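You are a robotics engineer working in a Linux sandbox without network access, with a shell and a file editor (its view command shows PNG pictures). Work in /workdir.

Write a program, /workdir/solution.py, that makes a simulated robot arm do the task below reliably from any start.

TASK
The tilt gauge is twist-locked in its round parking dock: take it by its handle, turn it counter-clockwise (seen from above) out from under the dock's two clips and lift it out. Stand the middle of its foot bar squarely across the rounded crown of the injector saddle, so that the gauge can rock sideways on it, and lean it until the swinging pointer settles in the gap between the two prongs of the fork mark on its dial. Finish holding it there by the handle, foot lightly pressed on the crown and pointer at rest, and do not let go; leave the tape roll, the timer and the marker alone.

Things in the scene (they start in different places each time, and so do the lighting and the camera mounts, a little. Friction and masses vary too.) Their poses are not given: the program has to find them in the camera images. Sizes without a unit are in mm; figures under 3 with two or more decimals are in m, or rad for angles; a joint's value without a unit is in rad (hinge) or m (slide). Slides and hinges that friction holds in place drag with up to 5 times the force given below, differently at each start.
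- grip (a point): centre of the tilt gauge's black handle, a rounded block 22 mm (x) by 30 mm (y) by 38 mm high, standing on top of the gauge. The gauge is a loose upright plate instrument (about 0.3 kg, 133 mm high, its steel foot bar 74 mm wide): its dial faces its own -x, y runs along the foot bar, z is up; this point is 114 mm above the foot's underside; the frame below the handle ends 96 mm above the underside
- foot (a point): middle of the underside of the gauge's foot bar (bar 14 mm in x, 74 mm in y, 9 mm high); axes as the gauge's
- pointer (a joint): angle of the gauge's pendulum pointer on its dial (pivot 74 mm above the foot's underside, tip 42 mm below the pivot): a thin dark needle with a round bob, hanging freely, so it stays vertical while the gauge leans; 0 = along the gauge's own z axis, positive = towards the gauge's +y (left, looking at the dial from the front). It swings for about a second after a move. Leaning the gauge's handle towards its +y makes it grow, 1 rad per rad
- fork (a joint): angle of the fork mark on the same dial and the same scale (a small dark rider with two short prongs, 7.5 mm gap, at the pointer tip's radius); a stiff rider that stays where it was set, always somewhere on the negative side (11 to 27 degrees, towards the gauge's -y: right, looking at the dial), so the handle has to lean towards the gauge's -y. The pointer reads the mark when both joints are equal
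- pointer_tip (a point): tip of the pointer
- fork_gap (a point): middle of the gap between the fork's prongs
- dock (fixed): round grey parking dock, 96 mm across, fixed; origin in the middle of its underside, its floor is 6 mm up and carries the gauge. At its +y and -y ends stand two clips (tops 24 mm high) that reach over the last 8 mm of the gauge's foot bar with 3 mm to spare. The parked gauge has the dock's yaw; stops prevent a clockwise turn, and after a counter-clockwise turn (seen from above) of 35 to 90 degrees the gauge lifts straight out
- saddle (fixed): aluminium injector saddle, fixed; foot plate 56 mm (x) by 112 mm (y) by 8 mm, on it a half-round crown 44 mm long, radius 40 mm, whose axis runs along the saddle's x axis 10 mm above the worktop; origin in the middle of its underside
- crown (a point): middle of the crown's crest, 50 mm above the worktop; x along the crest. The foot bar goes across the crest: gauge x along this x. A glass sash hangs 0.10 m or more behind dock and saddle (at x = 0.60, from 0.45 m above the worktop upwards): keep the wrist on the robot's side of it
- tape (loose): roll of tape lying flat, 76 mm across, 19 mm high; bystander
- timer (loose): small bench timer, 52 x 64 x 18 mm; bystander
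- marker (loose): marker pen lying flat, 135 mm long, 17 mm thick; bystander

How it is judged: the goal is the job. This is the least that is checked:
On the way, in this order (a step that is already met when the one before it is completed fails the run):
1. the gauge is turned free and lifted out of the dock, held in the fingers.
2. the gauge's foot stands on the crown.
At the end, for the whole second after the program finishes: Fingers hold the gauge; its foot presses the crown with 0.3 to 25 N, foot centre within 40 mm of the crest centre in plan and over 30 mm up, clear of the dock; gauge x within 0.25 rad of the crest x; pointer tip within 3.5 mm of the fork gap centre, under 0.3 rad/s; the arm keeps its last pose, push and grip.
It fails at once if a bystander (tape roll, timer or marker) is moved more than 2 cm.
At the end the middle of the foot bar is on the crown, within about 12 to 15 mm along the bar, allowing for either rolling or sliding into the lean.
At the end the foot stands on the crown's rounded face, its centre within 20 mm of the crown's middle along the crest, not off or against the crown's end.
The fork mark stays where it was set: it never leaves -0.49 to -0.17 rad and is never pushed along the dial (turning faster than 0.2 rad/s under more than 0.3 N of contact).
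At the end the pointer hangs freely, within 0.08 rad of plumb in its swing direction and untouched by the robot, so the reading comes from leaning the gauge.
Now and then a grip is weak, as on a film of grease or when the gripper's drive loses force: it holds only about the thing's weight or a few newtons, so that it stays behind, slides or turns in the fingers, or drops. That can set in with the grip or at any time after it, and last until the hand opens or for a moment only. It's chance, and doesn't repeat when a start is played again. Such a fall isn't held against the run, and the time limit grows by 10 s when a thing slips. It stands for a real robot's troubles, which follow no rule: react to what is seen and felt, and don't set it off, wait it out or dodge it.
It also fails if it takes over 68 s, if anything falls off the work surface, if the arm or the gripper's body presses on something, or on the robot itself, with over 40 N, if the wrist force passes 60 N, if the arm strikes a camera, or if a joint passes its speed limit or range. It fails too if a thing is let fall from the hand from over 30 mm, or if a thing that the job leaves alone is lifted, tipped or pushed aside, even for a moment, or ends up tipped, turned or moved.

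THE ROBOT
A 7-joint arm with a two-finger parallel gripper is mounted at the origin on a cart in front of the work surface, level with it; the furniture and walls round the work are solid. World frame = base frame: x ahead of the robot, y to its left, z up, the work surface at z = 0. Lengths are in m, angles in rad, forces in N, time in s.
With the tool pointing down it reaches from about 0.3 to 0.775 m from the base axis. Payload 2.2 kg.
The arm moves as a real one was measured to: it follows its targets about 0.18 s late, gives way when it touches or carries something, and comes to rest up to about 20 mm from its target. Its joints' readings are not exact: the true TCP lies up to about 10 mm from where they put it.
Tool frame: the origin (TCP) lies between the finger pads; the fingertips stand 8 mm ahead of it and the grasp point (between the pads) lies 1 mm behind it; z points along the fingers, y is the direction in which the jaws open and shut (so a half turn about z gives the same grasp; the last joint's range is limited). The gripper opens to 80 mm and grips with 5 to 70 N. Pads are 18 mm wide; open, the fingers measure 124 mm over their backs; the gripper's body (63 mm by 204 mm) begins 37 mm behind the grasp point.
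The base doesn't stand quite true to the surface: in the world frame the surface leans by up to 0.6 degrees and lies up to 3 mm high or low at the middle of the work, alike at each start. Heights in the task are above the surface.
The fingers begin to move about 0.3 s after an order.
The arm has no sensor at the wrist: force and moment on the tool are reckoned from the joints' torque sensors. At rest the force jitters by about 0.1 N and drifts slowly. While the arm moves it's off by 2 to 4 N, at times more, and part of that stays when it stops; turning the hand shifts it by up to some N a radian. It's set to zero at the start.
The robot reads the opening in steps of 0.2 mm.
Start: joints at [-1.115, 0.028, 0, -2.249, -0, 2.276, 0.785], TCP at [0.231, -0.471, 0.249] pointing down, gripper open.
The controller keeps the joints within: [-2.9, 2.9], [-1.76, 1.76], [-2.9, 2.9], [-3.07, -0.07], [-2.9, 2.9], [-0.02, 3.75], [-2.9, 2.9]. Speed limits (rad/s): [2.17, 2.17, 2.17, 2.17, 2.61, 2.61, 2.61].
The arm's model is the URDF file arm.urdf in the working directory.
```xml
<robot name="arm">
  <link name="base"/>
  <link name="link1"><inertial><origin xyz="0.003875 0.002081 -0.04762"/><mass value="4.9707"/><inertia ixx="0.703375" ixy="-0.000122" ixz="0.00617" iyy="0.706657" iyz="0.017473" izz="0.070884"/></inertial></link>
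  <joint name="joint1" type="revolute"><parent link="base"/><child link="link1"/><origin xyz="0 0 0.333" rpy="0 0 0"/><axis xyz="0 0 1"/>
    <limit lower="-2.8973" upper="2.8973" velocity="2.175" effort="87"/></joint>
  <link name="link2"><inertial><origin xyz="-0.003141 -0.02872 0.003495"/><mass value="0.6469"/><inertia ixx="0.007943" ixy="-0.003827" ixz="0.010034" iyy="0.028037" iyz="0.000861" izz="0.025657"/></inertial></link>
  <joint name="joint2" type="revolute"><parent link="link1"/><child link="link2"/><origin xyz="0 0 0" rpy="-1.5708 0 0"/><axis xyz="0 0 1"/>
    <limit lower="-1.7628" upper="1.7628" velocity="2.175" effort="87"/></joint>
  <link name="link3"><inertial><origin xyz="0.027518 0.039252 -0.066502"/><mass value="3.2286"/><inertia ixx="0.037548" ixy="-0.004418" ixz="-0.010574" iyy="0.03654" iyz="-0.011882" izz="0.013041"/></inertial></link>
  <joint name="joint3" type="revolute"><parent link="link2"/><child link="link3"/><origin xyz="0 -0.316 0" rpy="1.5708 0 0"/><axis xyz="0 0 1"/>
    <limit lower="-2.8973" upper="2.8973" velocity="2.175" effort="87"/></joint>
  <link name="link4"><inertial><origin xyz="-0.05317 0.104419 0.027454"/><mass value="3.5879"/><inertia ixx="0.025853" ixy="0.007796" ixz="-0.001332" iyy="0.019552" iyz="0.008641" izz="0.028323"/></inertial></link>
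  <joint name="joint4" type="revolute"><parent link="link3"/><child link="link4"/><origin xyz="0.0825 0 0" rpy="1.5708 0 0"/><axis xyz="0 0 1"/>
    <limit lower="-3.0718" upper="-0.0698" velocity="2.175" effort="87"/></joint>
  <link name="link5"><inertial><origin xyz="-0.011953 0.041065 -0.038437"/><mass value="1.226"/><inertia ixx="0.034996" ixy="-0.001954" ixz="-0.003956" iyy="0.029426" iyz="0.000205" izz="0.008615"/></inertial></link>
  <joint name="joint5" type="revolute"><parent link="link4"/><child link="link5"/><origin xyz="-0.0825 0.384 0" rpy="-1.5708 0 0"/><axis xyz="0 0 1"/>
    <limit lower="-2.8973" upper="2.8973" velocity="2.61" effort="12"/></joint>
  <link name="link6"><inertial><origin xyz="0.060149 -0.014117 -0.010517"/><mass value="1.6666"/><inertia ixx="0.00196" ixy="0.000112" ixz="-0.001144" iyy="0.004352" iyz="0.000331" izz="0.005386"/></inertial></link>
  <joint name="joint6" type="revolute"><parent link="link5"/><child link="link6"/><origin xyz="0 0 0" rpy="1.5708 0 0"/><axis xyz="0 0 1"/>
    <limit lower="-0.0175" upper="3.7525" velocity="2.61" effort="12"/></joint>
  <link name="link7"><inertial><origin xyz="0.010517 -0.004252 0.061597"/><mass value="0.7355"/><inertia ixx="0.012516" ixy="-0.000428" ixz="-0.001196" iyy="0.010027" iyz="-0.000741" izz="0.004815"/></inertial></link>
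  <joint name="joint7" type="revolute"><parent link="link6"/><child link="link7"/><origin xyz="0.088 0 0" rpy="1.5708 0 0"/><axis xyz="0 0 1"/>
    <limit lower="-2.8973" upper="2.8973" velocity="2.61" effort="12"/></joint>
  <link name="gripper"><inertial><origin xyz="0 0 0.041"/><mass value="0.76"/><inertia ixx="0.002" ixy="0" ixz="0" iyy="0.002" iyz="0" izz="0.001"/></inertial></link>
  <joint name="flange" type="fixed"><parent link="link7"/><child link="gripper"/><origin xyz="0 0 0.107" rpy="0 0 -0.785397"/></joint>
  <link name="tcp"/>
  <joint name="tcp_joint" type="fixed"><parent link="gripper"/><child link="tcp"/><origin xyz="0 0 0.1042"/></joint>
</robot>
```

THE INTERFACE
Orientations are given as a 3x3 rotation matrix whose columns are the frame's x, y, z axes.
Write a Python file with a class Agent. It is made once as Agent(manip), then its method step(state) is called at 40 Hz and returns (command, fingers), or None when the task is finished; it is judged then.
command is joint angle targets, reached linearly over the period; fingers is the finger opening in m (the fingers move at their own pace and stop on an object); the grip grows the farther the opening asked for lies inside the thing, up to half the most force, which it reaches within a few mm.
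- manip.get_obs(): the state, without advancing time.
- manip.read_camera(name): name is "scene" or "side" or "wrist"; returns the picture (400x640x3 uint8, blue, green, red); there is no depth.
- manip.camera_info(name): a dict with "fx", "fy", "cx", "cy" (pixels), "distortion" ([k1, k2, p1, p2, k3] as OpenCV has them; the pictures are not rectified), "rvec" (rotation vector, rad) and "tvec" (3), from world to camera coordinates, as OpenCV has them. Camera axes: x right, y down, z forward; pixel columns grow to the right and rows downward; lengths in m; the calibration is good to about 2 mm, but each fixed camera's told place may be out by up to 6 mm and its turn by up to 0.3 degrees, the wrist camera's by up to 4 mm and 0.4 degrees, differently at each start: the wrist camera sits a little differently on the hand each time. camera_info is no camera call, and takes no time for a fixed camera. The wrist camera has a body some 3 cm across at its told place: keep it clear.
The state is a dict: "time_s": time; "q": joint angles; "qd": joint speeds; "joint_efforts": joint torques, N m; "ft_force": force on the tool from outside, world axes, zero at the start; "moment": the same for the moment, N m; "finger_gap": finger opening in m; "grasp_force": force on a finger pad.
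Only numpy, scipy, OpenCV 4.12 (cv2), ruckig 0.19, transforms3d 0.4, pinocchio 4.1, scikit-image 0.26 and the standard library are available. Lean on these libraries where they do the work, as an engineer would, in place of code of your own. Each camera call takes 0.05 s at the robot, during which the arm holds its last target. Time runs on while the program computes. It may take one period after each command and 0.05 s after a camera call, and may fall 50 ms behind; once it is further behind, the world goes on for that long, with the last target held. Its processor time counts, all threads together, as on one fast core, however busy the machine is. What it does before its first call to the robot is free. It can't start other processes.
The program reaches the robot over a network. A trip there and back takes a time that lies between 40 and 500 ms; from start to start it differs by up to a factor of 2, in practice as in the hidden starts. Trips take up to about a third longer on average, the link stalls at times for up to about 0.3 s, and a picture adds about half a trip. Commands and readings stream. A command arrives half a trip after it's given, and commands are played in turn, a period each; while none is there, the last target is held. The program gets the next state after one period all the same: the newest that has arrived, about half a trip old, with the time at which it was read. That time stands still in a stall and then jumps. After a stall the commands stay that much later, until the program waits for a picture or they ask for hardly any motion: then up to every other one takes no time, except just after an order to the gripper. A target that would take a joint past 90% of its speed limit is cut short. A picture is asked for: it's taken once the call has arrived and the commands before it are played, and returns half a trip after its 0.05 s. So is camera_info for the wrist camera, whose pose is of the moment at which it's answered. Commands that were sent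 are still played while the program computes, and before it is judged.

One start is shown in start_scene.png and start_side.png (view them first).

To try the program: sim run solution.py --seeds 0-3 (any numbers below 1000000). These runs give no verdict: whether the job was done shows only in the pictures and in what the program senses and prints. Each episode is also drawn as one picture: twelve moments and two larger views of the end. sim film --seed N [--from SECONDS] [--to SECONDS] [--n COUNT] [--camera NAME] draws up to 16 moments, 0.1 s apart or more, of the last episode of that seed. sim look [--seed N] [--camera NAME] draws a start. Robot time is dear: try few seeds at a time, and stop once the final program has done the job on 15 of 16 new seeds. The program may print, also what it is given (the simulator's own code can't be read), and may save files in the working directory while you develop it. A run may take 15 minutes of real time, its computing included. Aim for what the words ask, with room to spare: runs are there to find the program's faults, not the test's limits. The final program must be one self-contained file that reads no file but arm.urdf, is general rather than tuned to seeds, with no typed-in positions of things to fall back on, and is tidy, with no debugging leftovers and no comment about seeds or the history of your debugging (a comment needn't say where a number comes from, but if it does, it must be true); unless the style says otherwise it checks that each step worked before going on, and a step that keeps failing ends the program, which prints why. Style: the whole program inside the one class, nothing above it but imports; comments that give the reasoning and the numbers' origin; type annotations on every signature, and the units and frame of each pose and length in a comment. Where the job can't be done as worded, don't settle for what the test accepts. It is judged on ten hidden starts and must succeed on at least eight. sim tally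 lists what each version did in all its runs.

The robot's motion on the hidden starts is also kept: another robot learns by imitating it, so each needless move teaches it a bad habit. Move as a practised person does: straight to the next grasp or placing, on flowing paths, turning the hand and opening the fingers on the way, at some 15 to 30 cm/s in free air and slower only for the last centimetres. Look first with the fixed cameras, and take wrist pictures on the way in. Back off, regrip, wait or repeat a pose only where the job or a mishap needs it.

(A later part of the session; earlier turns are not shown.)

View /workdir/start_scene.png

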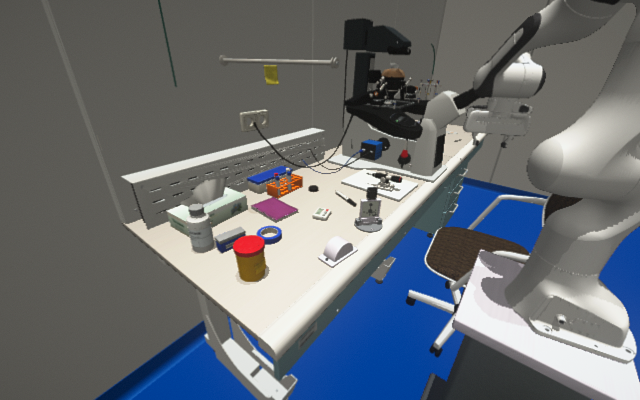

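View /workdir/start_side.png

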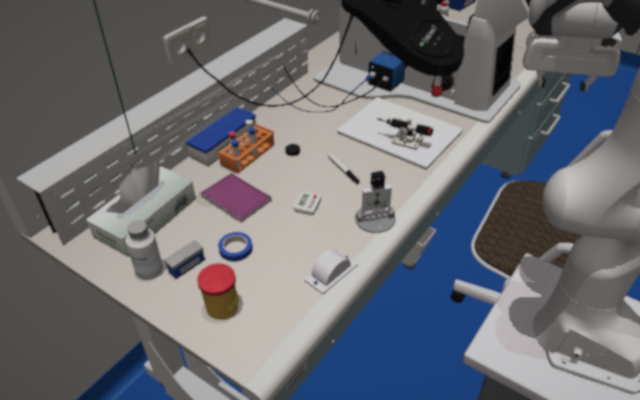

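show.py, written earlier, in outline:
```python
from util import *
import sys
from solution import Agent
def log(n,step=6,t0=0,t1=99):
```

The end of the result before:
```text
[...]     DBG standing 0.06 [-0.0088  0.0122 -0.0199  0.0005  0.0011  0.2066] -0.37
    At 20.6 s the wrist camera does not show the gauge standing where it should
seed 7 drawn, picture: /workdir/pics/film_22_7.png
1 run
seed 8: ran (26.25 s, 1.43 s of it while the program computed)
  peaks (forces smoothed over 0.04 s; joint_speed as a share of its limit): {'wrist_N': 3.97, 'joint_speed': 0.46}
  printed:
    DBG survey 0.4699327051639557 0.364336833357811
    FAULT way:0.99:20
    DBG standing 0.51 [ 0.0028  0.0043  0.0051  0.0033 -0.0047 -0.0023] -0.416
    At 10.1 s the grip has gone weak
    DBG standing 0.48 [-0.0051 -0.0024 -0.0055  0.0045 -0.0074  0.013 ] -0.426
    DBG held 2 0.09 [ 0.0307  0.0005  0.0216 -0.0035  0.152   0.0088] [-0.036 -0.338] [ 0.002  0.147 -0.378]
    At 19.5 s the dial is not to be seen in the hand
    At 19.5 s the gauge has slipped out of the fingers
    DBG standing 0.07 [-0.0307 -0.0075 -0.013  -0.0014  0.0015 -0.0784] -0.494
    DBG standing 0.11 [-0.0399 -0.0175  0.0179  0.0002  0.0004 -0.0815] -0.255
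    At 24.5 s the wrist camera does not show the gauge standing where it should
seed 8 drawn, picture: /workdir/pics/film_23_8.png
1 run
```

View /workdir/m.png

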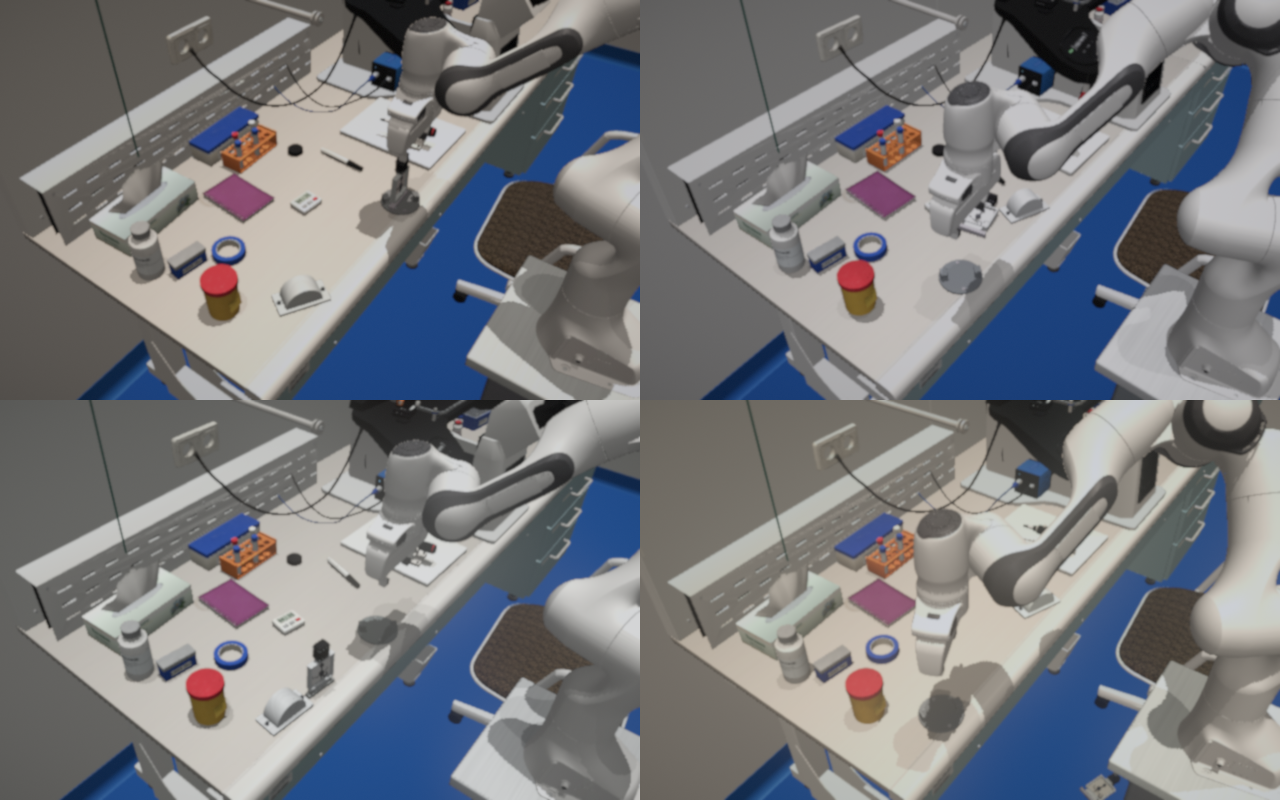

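```bash
cd /workdir; python -c "
from show import *
log('7f',4,6.3,10.3);print();log('8f',4,7.5,12);print();log('6f',10,4,12)
for n in ('7f','5f',1,3):
  o=pickle.load(open(f'data/run{n}.pkl','rb'));qd=np.array([l[0]['qd'] for l in o['log']]);c=np.array([l[1][0] for l in o['log']]);t=np.array([l[0]['time_s'] for l in o['log']]);print(abs(qd).max(0),t[abs(qd).argmax(0)],abs(np.diff(c,axis=0)).max(0)*40)
  if n=='7f':print(c[:130:6,:3].T)
"
```

```text
6.37 [480 -84 120] err [-1  0  0 -2  0  0] trim [ 5 -1  3 -3 -6 -4] F [-2.2 -1.2  0.4] g 58.5 0.0 p 0.0 0
6.46 [480 -84 120] err [-1  0  0 -1  0  0] trim [ 5 -1  3 -3 -6 -4] F [-2.3 -1.4  0.5] g 49.3 0.0 p 0.0 0
6.57 [480 -84 120] err [-1  0  0 -1  1  0] trim [ 5 -1  3 -3 -6 -4] F [-2.2 -1.3  0.6] g 38.4 0.0 p 0.0 0
6.66 [480 -84 120] err [-1  0  0  0  1  0] trim [ 5 -1  3 -3 -5 -3] F [-1.1 -1.2 -1.7] g 29.8 35.2 p 0.0 1
6.76 [480 -84 120] err [-1  0  0  0  1  4] trim [ 5 -1  3 -3 -5 -3] F [-2.1 -1.4  1.1] g 29.8 35.0 p 0.0 1
6.87 [480 -84 120] err [-1  0  0  0  1 22] trim [ 5 -1  3 -3 -5 -3] F [-3.  -1.4  1.2] g 29.8 28.0 p 0.0 1
6.97 [480 -84 120] err [-1  0  0  0  1 66] trim [ 5 -1  3 -3 -5 -3] F [-2.7 -1.8  1.9] g 29.8 16.8 p 0.0 1
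7.06 [480 -84 120] err [ -1   0   0   0   1 138] trim [ 5 -1  3 -3 -5 -3] F [-2.5 -1.8  1.4] g 29.8 16.7 p 0.0 1
7.17 [480 -84 120] err [ -1   0   0   0   1 221] trim [ 5 -1  3 -3 -4 -3] F [-1.7 -1.1  0.3] g 29.8 16.7 p 0.0 1
7.26 [480 -84 120] err [ -1   0   0   0   1 304] trim [ 5 -1  3 -3 -4 -4] F [-1.9 -1.1  0.6] g 29.8 16.7 p 0.0 1
7.37 [480 -84 120] err [ -1   0   0   0   1 357] trim [ 5 -1  3 -3 -4 -4] F [-1.9 -0.8  0.5] g 29.8 16.7 p 0.0 1
7.47 [480 -84 120] err [ -1   0   0   0   0 384] trim [ 5 -1  3 -3 -4 -4] F [-1.4 -0.9  0.6] g 29.8 16.7 p 0.0 1
7.57 [480 -84 120] err [ -1   0   0   0   0 376] trim [ 5 -1  3 -3 -4 -4] F [-1.8 -1.9  0.6] g 29.8 16.7 p 0.0 1
7.66 [480 -84 120] err [ -1   0   0   0  -1 342] trim [ 5 -1  3 -3 -4 -4] F [-0.8 -1.3  0.6] g 29.8 16.7 p 0.0 1
7.77 [480 -84 120] err [ -1   0   0   0  -1 263] trim [ 5 -1  3 -3 -4 -5] F [-1.5 -1.5  0.6] g 29.8 16.7 p 0.0 1
7.87 [480 -84 120] err [ -1   0   0   0  -1 182] trim [ 5 -1  3 -3 -4 -6] F [-1.  -1.6  0.4] g 29.8 16.7 p 0.0 1
7.97 [480 -84 120] err [ -1   0   0   0  -2 109] trim [ 5 -1  3 -3 -5 -6] F [-1.5 -1.5  0.3] g 29.8 16.7 p 0.0 1
8.06 [480 -84 120] err [-1  0  0  0 -2 62] trim [ 5 -1  3 -3 -5 -6] F [-0.7 -2.  -0.4] g 29.8 16.7 p 0.0 1
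8.16 [480 -84 120] err [-1  0  0  1 -2 33] trim [ 5 -1  3 -3 -5 -6] F [-1.2 -2.  -0.8] g 29.8 16.7 p 0.0 1
8.27 [480 -84 120] err [-1  0  0  2 -1 20] trim [ 5 -1  3 -3 -5 -5] F [-1.4 -2.4 -1.1] g 29.8 16.7 p 0.0 1
8.37 [480 -84 120] err [-1  0  0  2 -1 17] trim [ 5 -1  3 -3 -6 -2] F [-1.1 -2.5 -1.2] g 29.8 16.7 p 0.0 1
8.47 [480 -84 120] err [-1  0  0  2 -1 14] trim [ 5 -1  3 -2 -6  0] F [-1.  -2.6 -1.4] g 29.8 16.7 p 0.0 1
8.56 [480 -84 120] err [-1  0  0  2 -1 11] trim [ 5 -1  3 -2 -6  2] F [-0.8 -2.9 -1.4] g 29.8 16.7 p 0.0 1
8.67 [480 -84 120] err [-1  0  0  2 -1  9] trim [ 5 -1  3 -2 -6  4] F [-1.1 -2.9 -1.6] g 29.8 16.7 p 0.0 1
8.76 [480 -84 120] err [-1  0  0  2 -1  6] trim [ 5 -1  3 -1 -6  5] F [-1.1 -3.2 -0.2] g 30.5 0.0 p 0.0 1
8.87 [481 -84 120] err [-1  0  0  1  0  4] trim [ 5 -1  3 -1 -6  6] F [-1.  -2.9 -0.6] g 39.1 0.0 p 0.0 1
8.95 [481 -84 120] err [-2  0  0  1  0  2] trim [ 5 -1  3 -1 -6  6] F [-1.1 -3.  -0.6] g 47.2 0.0 p 0.0 1
9.06 [481 -84 120] err [-2  0  0  1  1  1] trim [ 5 -1  3 -1 -6  6] F [-1.  -2.7 -0.6] g 58.1 0.0 p 0.0 0
9.16 [481 -84 120] err [-2  0  1  1  1  0] trim [ 5 -1  3 -1 -6  6] F [-1.1 -2.7 -0.7] g 68.0 0.0 p 0.0 0
9.26 [481 -84 120] err [-2  0  6  1  1 -1] trim [ 5 -1  3 -1 -6  6] F [-1.1 -2.8 -0.7] g 77.3 0.0 p 0.0 0
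9.37 [481 -84 120] err [-2  0 15  1  1 -1] trim [ 4 -1  3 -1 -6  6] F [-1.  -2.8 -0.7] g 79.8 0.0 p 0.0 0
9.46 [481 -84 120] err [-3  0 28  0  1 -3] trim [ 4 -1  3  0 -6  6] F [-1.3 -2.9 -1. ] g 80.0 0.0 p 0.0 0
9.56 [481 -83 123] err [-4 -1 39 -1  0 -6] trim [ 4 -1  3  0 -5  5] F [-1.3 -2.2 -1.3] g 80.0 0.0 p 0.0 0
9.66 [481 -82 130] err [-7 -3 44 -5 -1 -9] trim [ 3 -1  3 -1 -6  5] F [-1.2 -2.  -0.2] g 80.0 0.0 p 0.0 0
9.76 [482 -81 142] err [-12  -4  40 -11  -1 -14] trim [ 3 -2  3 -2 -6  4] F [-1.6 -2.3 -0. ] g 80.0 0.0 p 0.0 0
9.86 [481 -82 156] err [-16  -3  28 -15   1 -16] trim [ 2 -2  3 -4 -6  4] F [-0.8 -2.4  0.5] g 80.0 0.0 p 0.0 0
9.97 [479 -83 171] err [-15  -2  13 -15   3 -12] trim [ 2 -2  3 -6 -6  4] F [-0.3 -2.1  1.2] g 80.0 0.0 p 0.0 0

7.59 [484 255 125] err [  0  -2  -2  -4  -3 -34] trim [ 5  2  5 -3 -7 15] F [1.9 6.2 0.3] g 80.0 0.0 p 0.0 0
7.69 [484 254 125] err [  0  -1  -2  -4  -2 -30] trim [ 5  1  4 -3 -8 11] F [1.7 6.3 0.4] g 80.0 0.0 p 0.0 0
7.79 [485 254 125] err [ -1  -1  -2  -3  -1 -26] trim [ 5  1  4 -4 -8  7] F [1.6 6.5 0.3] g 80.0 0.0 p 0.0 0
7.89 [485 254 125] err [ -1  -1  -2  -2   0 -22] trim [ 5  1  4 -4 -8  3] F [1.8 6.2 0.4] g 80.0 0.0 p 0.0 0
7.99 [485 253 125] err [ -1   0  -2  -1   1 -18] trim [ 5  1  4 -4 -8  0] F [1.9 6.4 0.6] g 80.0 0.0 p 0.0 0
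8.09 [485 253 124] err [ -1   0  -1   0   1 -13] trim [ 4  1  3 -4 -8 -2] F [1.7 5.8 0.8] g 80.0 0.0 p 0.0 0
8.19 [485 253 124] err [-1  0 -1  1  2 -9] trim [ 4  1  3 -4 -7 -4] F [1.8 5.6 0.6] g 79.8 0.0 p 0.0 0
8.28 [486 253 124] err [-1  1 -1  1  2 -6] trim [ 4  1  3 -4 -7 -5] F [1.8 6.  0.3] g 74.6 0.0 p 0.0 0
8.38 [486 252 124] err [-2  1 -1  1  3 -3] trim [ 4  1  3 -4 -7 -6] F [1.9 5.9 0.4] g 65.1 0.0 p 0.0 0
8.48 [486 252 124] err [-1  1 -1  2  3 -1] trim [ 3  1  3 -3 -6 -6] F [1.8 6.  0.6] g 54.2 0.0 p 0.0 0
8.59 [485 253 124] err [-1  0 -1  2  2  1] trim [ 3  1  3 -3 -6 -6] F [1.7 5.8 0.4] g 43.6 0.0 p 0.0 0
8.69 [485 253 124] err [-1  0 -1  2  2  2] trim [ 3  1  2 -3 -6 -6] F [1.9 5.8 0.6] g 33.4 0.0 p 0.0 0
8.79 [485 253 124] err [-1  0  0  2  2  4] trim [ 3  1  2 -2 -5 -5] F [1.6 5.2 2.2] g 29.8 34.9 p 0.0 1
8.89 [485 253 124] err [-1  0  0  2  2 13] trim [ 3  1  2 -2 -5 -5] F [1.5 5.3 2.2] g 29.8 34.9 p 0.0 1
8.99 [485 253 124] err [-1  0  0  2  2 43] trim [ 3  1  2 -2 -5 -5] F [1.8 5.6 1.4] g 30.1 8.7 p 0.0 1
9.09 [485 253 124] err [ -1   0   0   2   2 101] trim [ 3  1  2 -1 -4 -4] F [1.9 5.6 1.5] g 30.1 8.2 p 0.0 1
9.19 [485 253 124] err [ -1   0   0   2   2 186] trim [ 3  1  2 -1 -4 -4] F [2.  5.9 0.7] g 30.1 8.2 p 0.0 1
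9.28 [485 253 124] err [ -1   0   0   2   3 282] trim [ 3  1  2 -1 -3 -4] F [1.6 6.5 0.8] g 30.1 8.2 p 0.0 1
9.39 [485 253 124] err [ -1   0   0   1   3 361] trim [ 3  1  2 -1 -3 -4] F [1.6 6.6 1. ] g 30.1 8.2 p 0.0 1
9.49 [485 253 124] err [ -1   0   0   1   3 417] trim [ 3  1  2  0 -3 -4] F [0.1 7.3 0.9] g 30.1 8.2 p 0.0 1
9.55 [485 253 123] err [ -1   0   0   1   4 476] trim [ 3  1  2  0 -2 -5] F [ 0.3  7.7 -0.2] g 30.1 8.2 p 0.0 1
9.69 [485 253 123] err [ -1   0   0   1   3 414] trim [ 3  1  2  0 -2 -4] F [0.7 6.5 0.8] g 30.1 8.2 p 0.0 1
9.79 [485 253 123] err [ -1   0   0   0   1 363] trim [ 3  1  2  0 -2 -5] F [0.7 5.7 1.5] g 30.1 8.2 p 0.0 1
9.89 [485 253 123] err [ -1   0   0   0   0 287] trim [ 3  1  2  0 -2 -5] F [0.3 6.3 0.9] g 30.1 8.2 p 0.0 1
9.99 [485 253 123] err [ -1   0   0   0  -1 197] trim [ 3  1  2  0 -2 -5] F [-0.2  6.   0.5] g 30.1 8.2 p 0.0 1
10.09 [485 252 123] err [ -1   1   0   0  -1 118] trim [ 3  1  2  0 -2 -6] F [-1.3  5.8  0.8] g 30.1 8.2 p 0.0 1
10.18 [485 252 123] err [-1  1  0  0 -1 67] trim [ 3  1  2  0 -2 -5] F [-1.5  5.6  0.8] g 30.1 8.2 p 0.0 1
10.29 [485 252 123] err [-1  1  1  0 -1 33] trim [ 3  1  2  0 -2 -2] F [-1.2  5.4  0.9] g 30.1 8.2 p 0.0 1
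10.39 [485 252 123] err [-1  1  1  0 -1 20] trim [ 3  1  2  0 -2  1] F [-1.1  5.3  0.3] g 30.1 8.2 p 0.0 1
10.49 [485 252 123] err [-1  1  1  0 -1 14] trim [ 3  1  2  0 -3  3] F [-1.   5.1  0.3] g 30.1 8.2 p 0.0 1
10.59 [485 252 123] err [-1  1  1  0 -1 11] trim [ 3  1  2  1 -3  5] F [-1.   5.1  0.5] g 30.1 8.2 p 0.0 1
10.69 [485 252 123] err [-1  1  1  0 -1  8] trim [ 3  1  2  1 -3  7] F [-1.1  5.3  0.4] g 30.1 8.2 p 0.0 1
10.79 [485 252 123] err [-1  1  1  0 -1  5] trim [ 3  1  2  1 -3  8] F [-0.8  5.1  0.6] g 30.1 8.2 p 0.0 1
10.89 [485 252 123] err [-1  1  1  0 -1  3] trim [ 3  1  2  1 -3  8] F [-0.8  4.9  0.2] g 30.1 8.2 p 0.0 1
10.99 [485 252 123] err [-1  1  1  0 -1  1] trim [ 3  1  2  1 -4  8] F [-0.5  5.   0.6] g 35.5 0.0 p 0.0 1
11.02 [485 252 123] err [-1  1  1  0 -1  0] trim [ 3  1  2  1 -4  8] F [-0.6  5.2  0.6] g 37.7 0.0 p 0.0 1
11.02 [485 252 123] err [-1  1  1  0 -1  0] trim [ 3  1  2  1 -4  8] F [-0.6  5.2  0.6] g 37.7 0.0 p 0.0 1
11.29 [485 252 123] err [-1  1  1  0 -1 -2] trim [ 3  2  3  1 -4  8] F [-0.7  5.   0.3] g 64.9 0.0 p 0.0 0
11.39 [485 252 123] err [-1  1  3  0 -1 -3] trim [ 3  2  3  1 -4  8] F [-0.6  5.1  0.3] g 74.8 0.0 p 0.0 0
11.49 [485 252 123] err [-1  1  9  0 -1 -3] trim [ 3  2  3  1 -4  7] F [-0.5  5.1  0.3] g 79.3 0.0 p 0.0 0
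11.58 [485 252 123] err [-1  0 19  0 -1 -3] trim [ 3  2  3  1 -4  7] F [-0.6  5.   0.2] g 80.0 0.0 p 0.0 0
11.69 [485 252 123] err [-2  0 32  0 -1 -4] trim [ 2  2  3  1 -4  6] F [-0.8  5.1  0.3] g 80.0 0.0 p 0.0 0
11.79 [485 253 123] err [-4 -1 46  0  0 -6] trim [ 2  2  3  1 -4  6] F [-0.6  4.6 -0.1] g 80.0 0.0 p 0.0 0
11.89 [484 254 126] err [ -6  -4  54  -1   0 -11] trim [ 2  2  4  1 -5  5] F [-0.5  4.8 -0.7] g 80.0 0.0 p 0.0 0
11.99 [482 257 133] err [ -9  -9  54  -5  -3 -16] trim [ 2  1  5  0 -5  5] F [-0.9  4.8 -0.8] g 80.0 0.0 p 0.0 0

4.22 [482 152 185] err [-6  8 -2 31 12 44] trim [  4  21   1  34   1 111] F [-0.8 -4.1  0.1] g 80.0 0.0 p 0.0 0
4.47 [477 177 181] err [ -1 -17   2   0   2 -81] trim [  3  19   1  40   4 103] F [-1.3 -5.  -0.5] g 80.0 0.0 p 0.0 0
4.72 [476 181 179] err [   0  -21    4  -30   -9 -104] trim [ 3 17  3 32  2 93] F [-1.4 -5.5 -0.5] g 80.0 0.0 p 0.0 0
4.97 [478 178 180] err [ -2 -18   3 -36  -4 -98] trim [ 2 15  4 22  0 83] F [-1.6 -5.2 -0.3] g 80.0 0.0 p 0.0 0
5.22 [477 178 181] err [ -1 -17   2 -31  -6 -97] trim [ 1 13  5 12 -2 73] F [-2.  -5.1 -0.6] g 80.0 0.0 p 0.0 0
6.08 [475 174 184] err [  2 -15  -2  -8  -3 -84] trim [ 2 11  5  8 -3 63] F [-1.6 -4.6  0.1] g 80.0 0.0 p 0.0 0
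6.33 [476 173 184] err [   9  -20  -13   -8   -2 -134] trim [ 2  9  4  5 -4 53] F [-1.4 -4.2  0.4] g 80.0 0.0 p 0.0 0
6.58 [481 163 176] err [  7 -13 -31  -3   0 -97] trim [ 2  7  5  4 -4 43] F [-1.9 -4.1  0.1] g 80.0 0.0 p 0.0 0
6.83 [486 155 153] err [  2  -4 -27   0   5 -52] trim [ 1  6  6  4 -3 33] F [-0.9 -4.2 -0.8] g 80.0 0.0 p 0.0 0
7.08 [485 155 132] err [  3  -4  -9  -2   0 -40] trim [ 2  4  6  3 -2 23] F [-2.2 -4.  -0.3] g 80.0 0.0 p 0.0 0
7.33 [485 154 126] err [  3  -3  -3  -4  -6 -30] trim [ 4  3  6  2 -3 13] F [-1.8 -4.4  0.8] g 80.0 0.0 p 0.0 0
7.58 [487 152 126] err [  1  -2  -3  -4  -3 -20] trim [ 5  2  5  0 -5  4] F [-1.6 -4.8  0.8] g 80.0 0.0 p 0.0 0
7.83 [488 151 126] err [  0   0  -3  -1  -1 -10] trim [ 5  1  4 -1 -5 -2] F [-1.3 -4.2  0.7] g 80.0 0.0 p 0.0 0
8.08 [488 150 124] err [ 0  0 -1  1  0 -3] trim [ 5  1  3 -1 -5 -4] F [-1.7 -4.2  0.9] g 71.6 0.0 p 0.0 0
8.32 [488 150 124] err [0 0 0 2 0 0] trim [ 5  1  3  0 -6 -5] F [-1.7 -4.4  0.9] g 47.7 0.0 p 0.0 0
8.57 [488 150 123] err [0 0 0 1 0 2] trim [ 5  2  3  0 -6 -4] F [-2.2 -4.6  1.5] g 29.8 35.0 p 0.0 1
8.82 [488 150 123] err [ 0  0  0  1  0 67] trim [ 5  2  3  1 -6 -4] F [-2.3 -4.6  1.5] g 29.8 35.0 p 0.0 1
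9.07 [489 150 123] err [ -1   0   0   1   2 259] trim [ 5  2  3  1 -6 -4] F [-0.7 -4.6  0.9] g 29.8 35.0 p 0.0 1
9.32 [489 150 123] err [ -1   1   0  -1   3 376] trim [ 5  2  3  1 -4 -5] F [-0.6 -5.7 -0. ] g 29.8 35.0 p 0.0 1
9.57 [489 150 123] err [ -1   0   0  -1   2 291] trim [ 5  2  3  1 -3 -7] F [ 0.6 -4.8  1.4] g 29.8 35.0 p 0.0 1
9.82 [489 150 123] err [ -1   0   0  -1   2 105] trim [ 5  2  3  0 -2 -7] F [ 0.1 -4.2  0.6] g 29.8 35.0 p 0.0 1
10.07 [490 150 123] err [-1  0  3 -1  2 22] trim [ 4  2  3  0 -2 -6] F [-0.1 -2.6  0.4] g 29.8 35.0 p 3000.0 0
10.32 [489 151 123] err [-1  0 30  0  0 11] trim [ 4  2  3  0 -1 -1] F [-0.3 -3.3 -2.9] g 29.8 35.0 p 3000.0 0
10.57 [486 156 141] err [  2 -33  53  -6 -13 -49] trim [ 4  1  3 -1 -4  2] F [-0.2 -3.2 -3. ] g 29.8 35.0 p 3000.0 0
10.82 [490 143 185] err [   0  -78   18   -9   -7 -135] trim [  4  -1   3  -5 -10   6] F [ 0.1 -1.7 -1.2] g 29.8 35.0 p 3000.0 0
11.08 [497  77 204] err [  -5  -70    0    3    7 -140] trim [ 2 -1  2 -5 -9  7] F [ 0.4 -4.9 -1.9] g 29.8 35.0 p 3000.0 0
11.32 [495  16 203] err [  -1  -68    0    4    2 -146] trim [ 0 -1  2 -4 -7  3] F [-0.4 -4.4  0.3] g 30.7 0.0 p 3000.0 0
11.57 [494 -40 204] err [   1  -60   -5    2    3 -124] trim [ 0  0  2 -3 -6 -1] F [-0.1 -4.5 -0.3] g 31.4 0.0 p 3000.0 0
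11.82 [493 -92 202] err [  3 -25  -9   0   3 -53] trim [ 0 -1  2 -3 -5 -4] F [-1.  -4.9  0.5] g 29.8 0.0 p 3000.0 0
[1.5328 0.8267 1.924  0.3128 0.9836 0.4211 1.172 ] [ 2.25    3.4833  2.275  15.8667  3.3667  3.5167  7.6417] [1.7118 0.9113 2.1289 0.3284 1.0128 0.5096 1.2392]
[[-1.1151 -1.123  -1.1329 -1.1478 -1.1756 -1.2267 -1.326  -1.5099 -1.7603 -1.9579 -2.0547 -2.075  -2.042  -1.9925 -1.9264 -1.8487 -1.7757 -1.7299 -1.7081
  -1.7025 -1.7009 -1.6954]
 [ 0.0278  0.0244  0.0239  0.0315  0.0357  0.0396  0.0423  0.0453  0.0535  0.0696  0.0923  0.1226  0.1617  0.2183  0.2975  0.4051  0.5383  0.6553  0.7192
   0.7291  0.724   0.7295]
 [ 0.0001  0.0099  0.0371  0.0912  0.1754  0.2901  0.4533  0.7006  1.0142  1.2745  1.4351  1.5194  1.5545  1.5705  1.5708  1.5586  1.5533  1.5588  1.5622
   1.5566  1.5511  1.5523]]
[1.1166 0.8415 1.4871 0.296  0.9985 0.4161 1.212 ] [ 2.425   3.5333  2.425  17.3     3.4083  3.5333  2.2333] [1.1734 0.917  1.5508 0.3572 1.0411 0.865  1.4893]
[1.0918 0.8075 1.43   0.2717 0.9433 0.4328 1.3206] [ 2.3833  3.6083  2.3833 10.575   3.4833 13.525   2.2   ] [1.1511 0.8724 1.4914 0.4368 1.4733 1.7362 1.8026]
[1.1377 0.8252 1.4918 0.2225 0.9715 0.4441 1.2732] [ 2.45    3.6083  2.45   13.4333  3.4833 13.4667  2.175 ] [1.1879 0.8938 1.5497 0.3147 1.2916 1.256  1.5949]
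```

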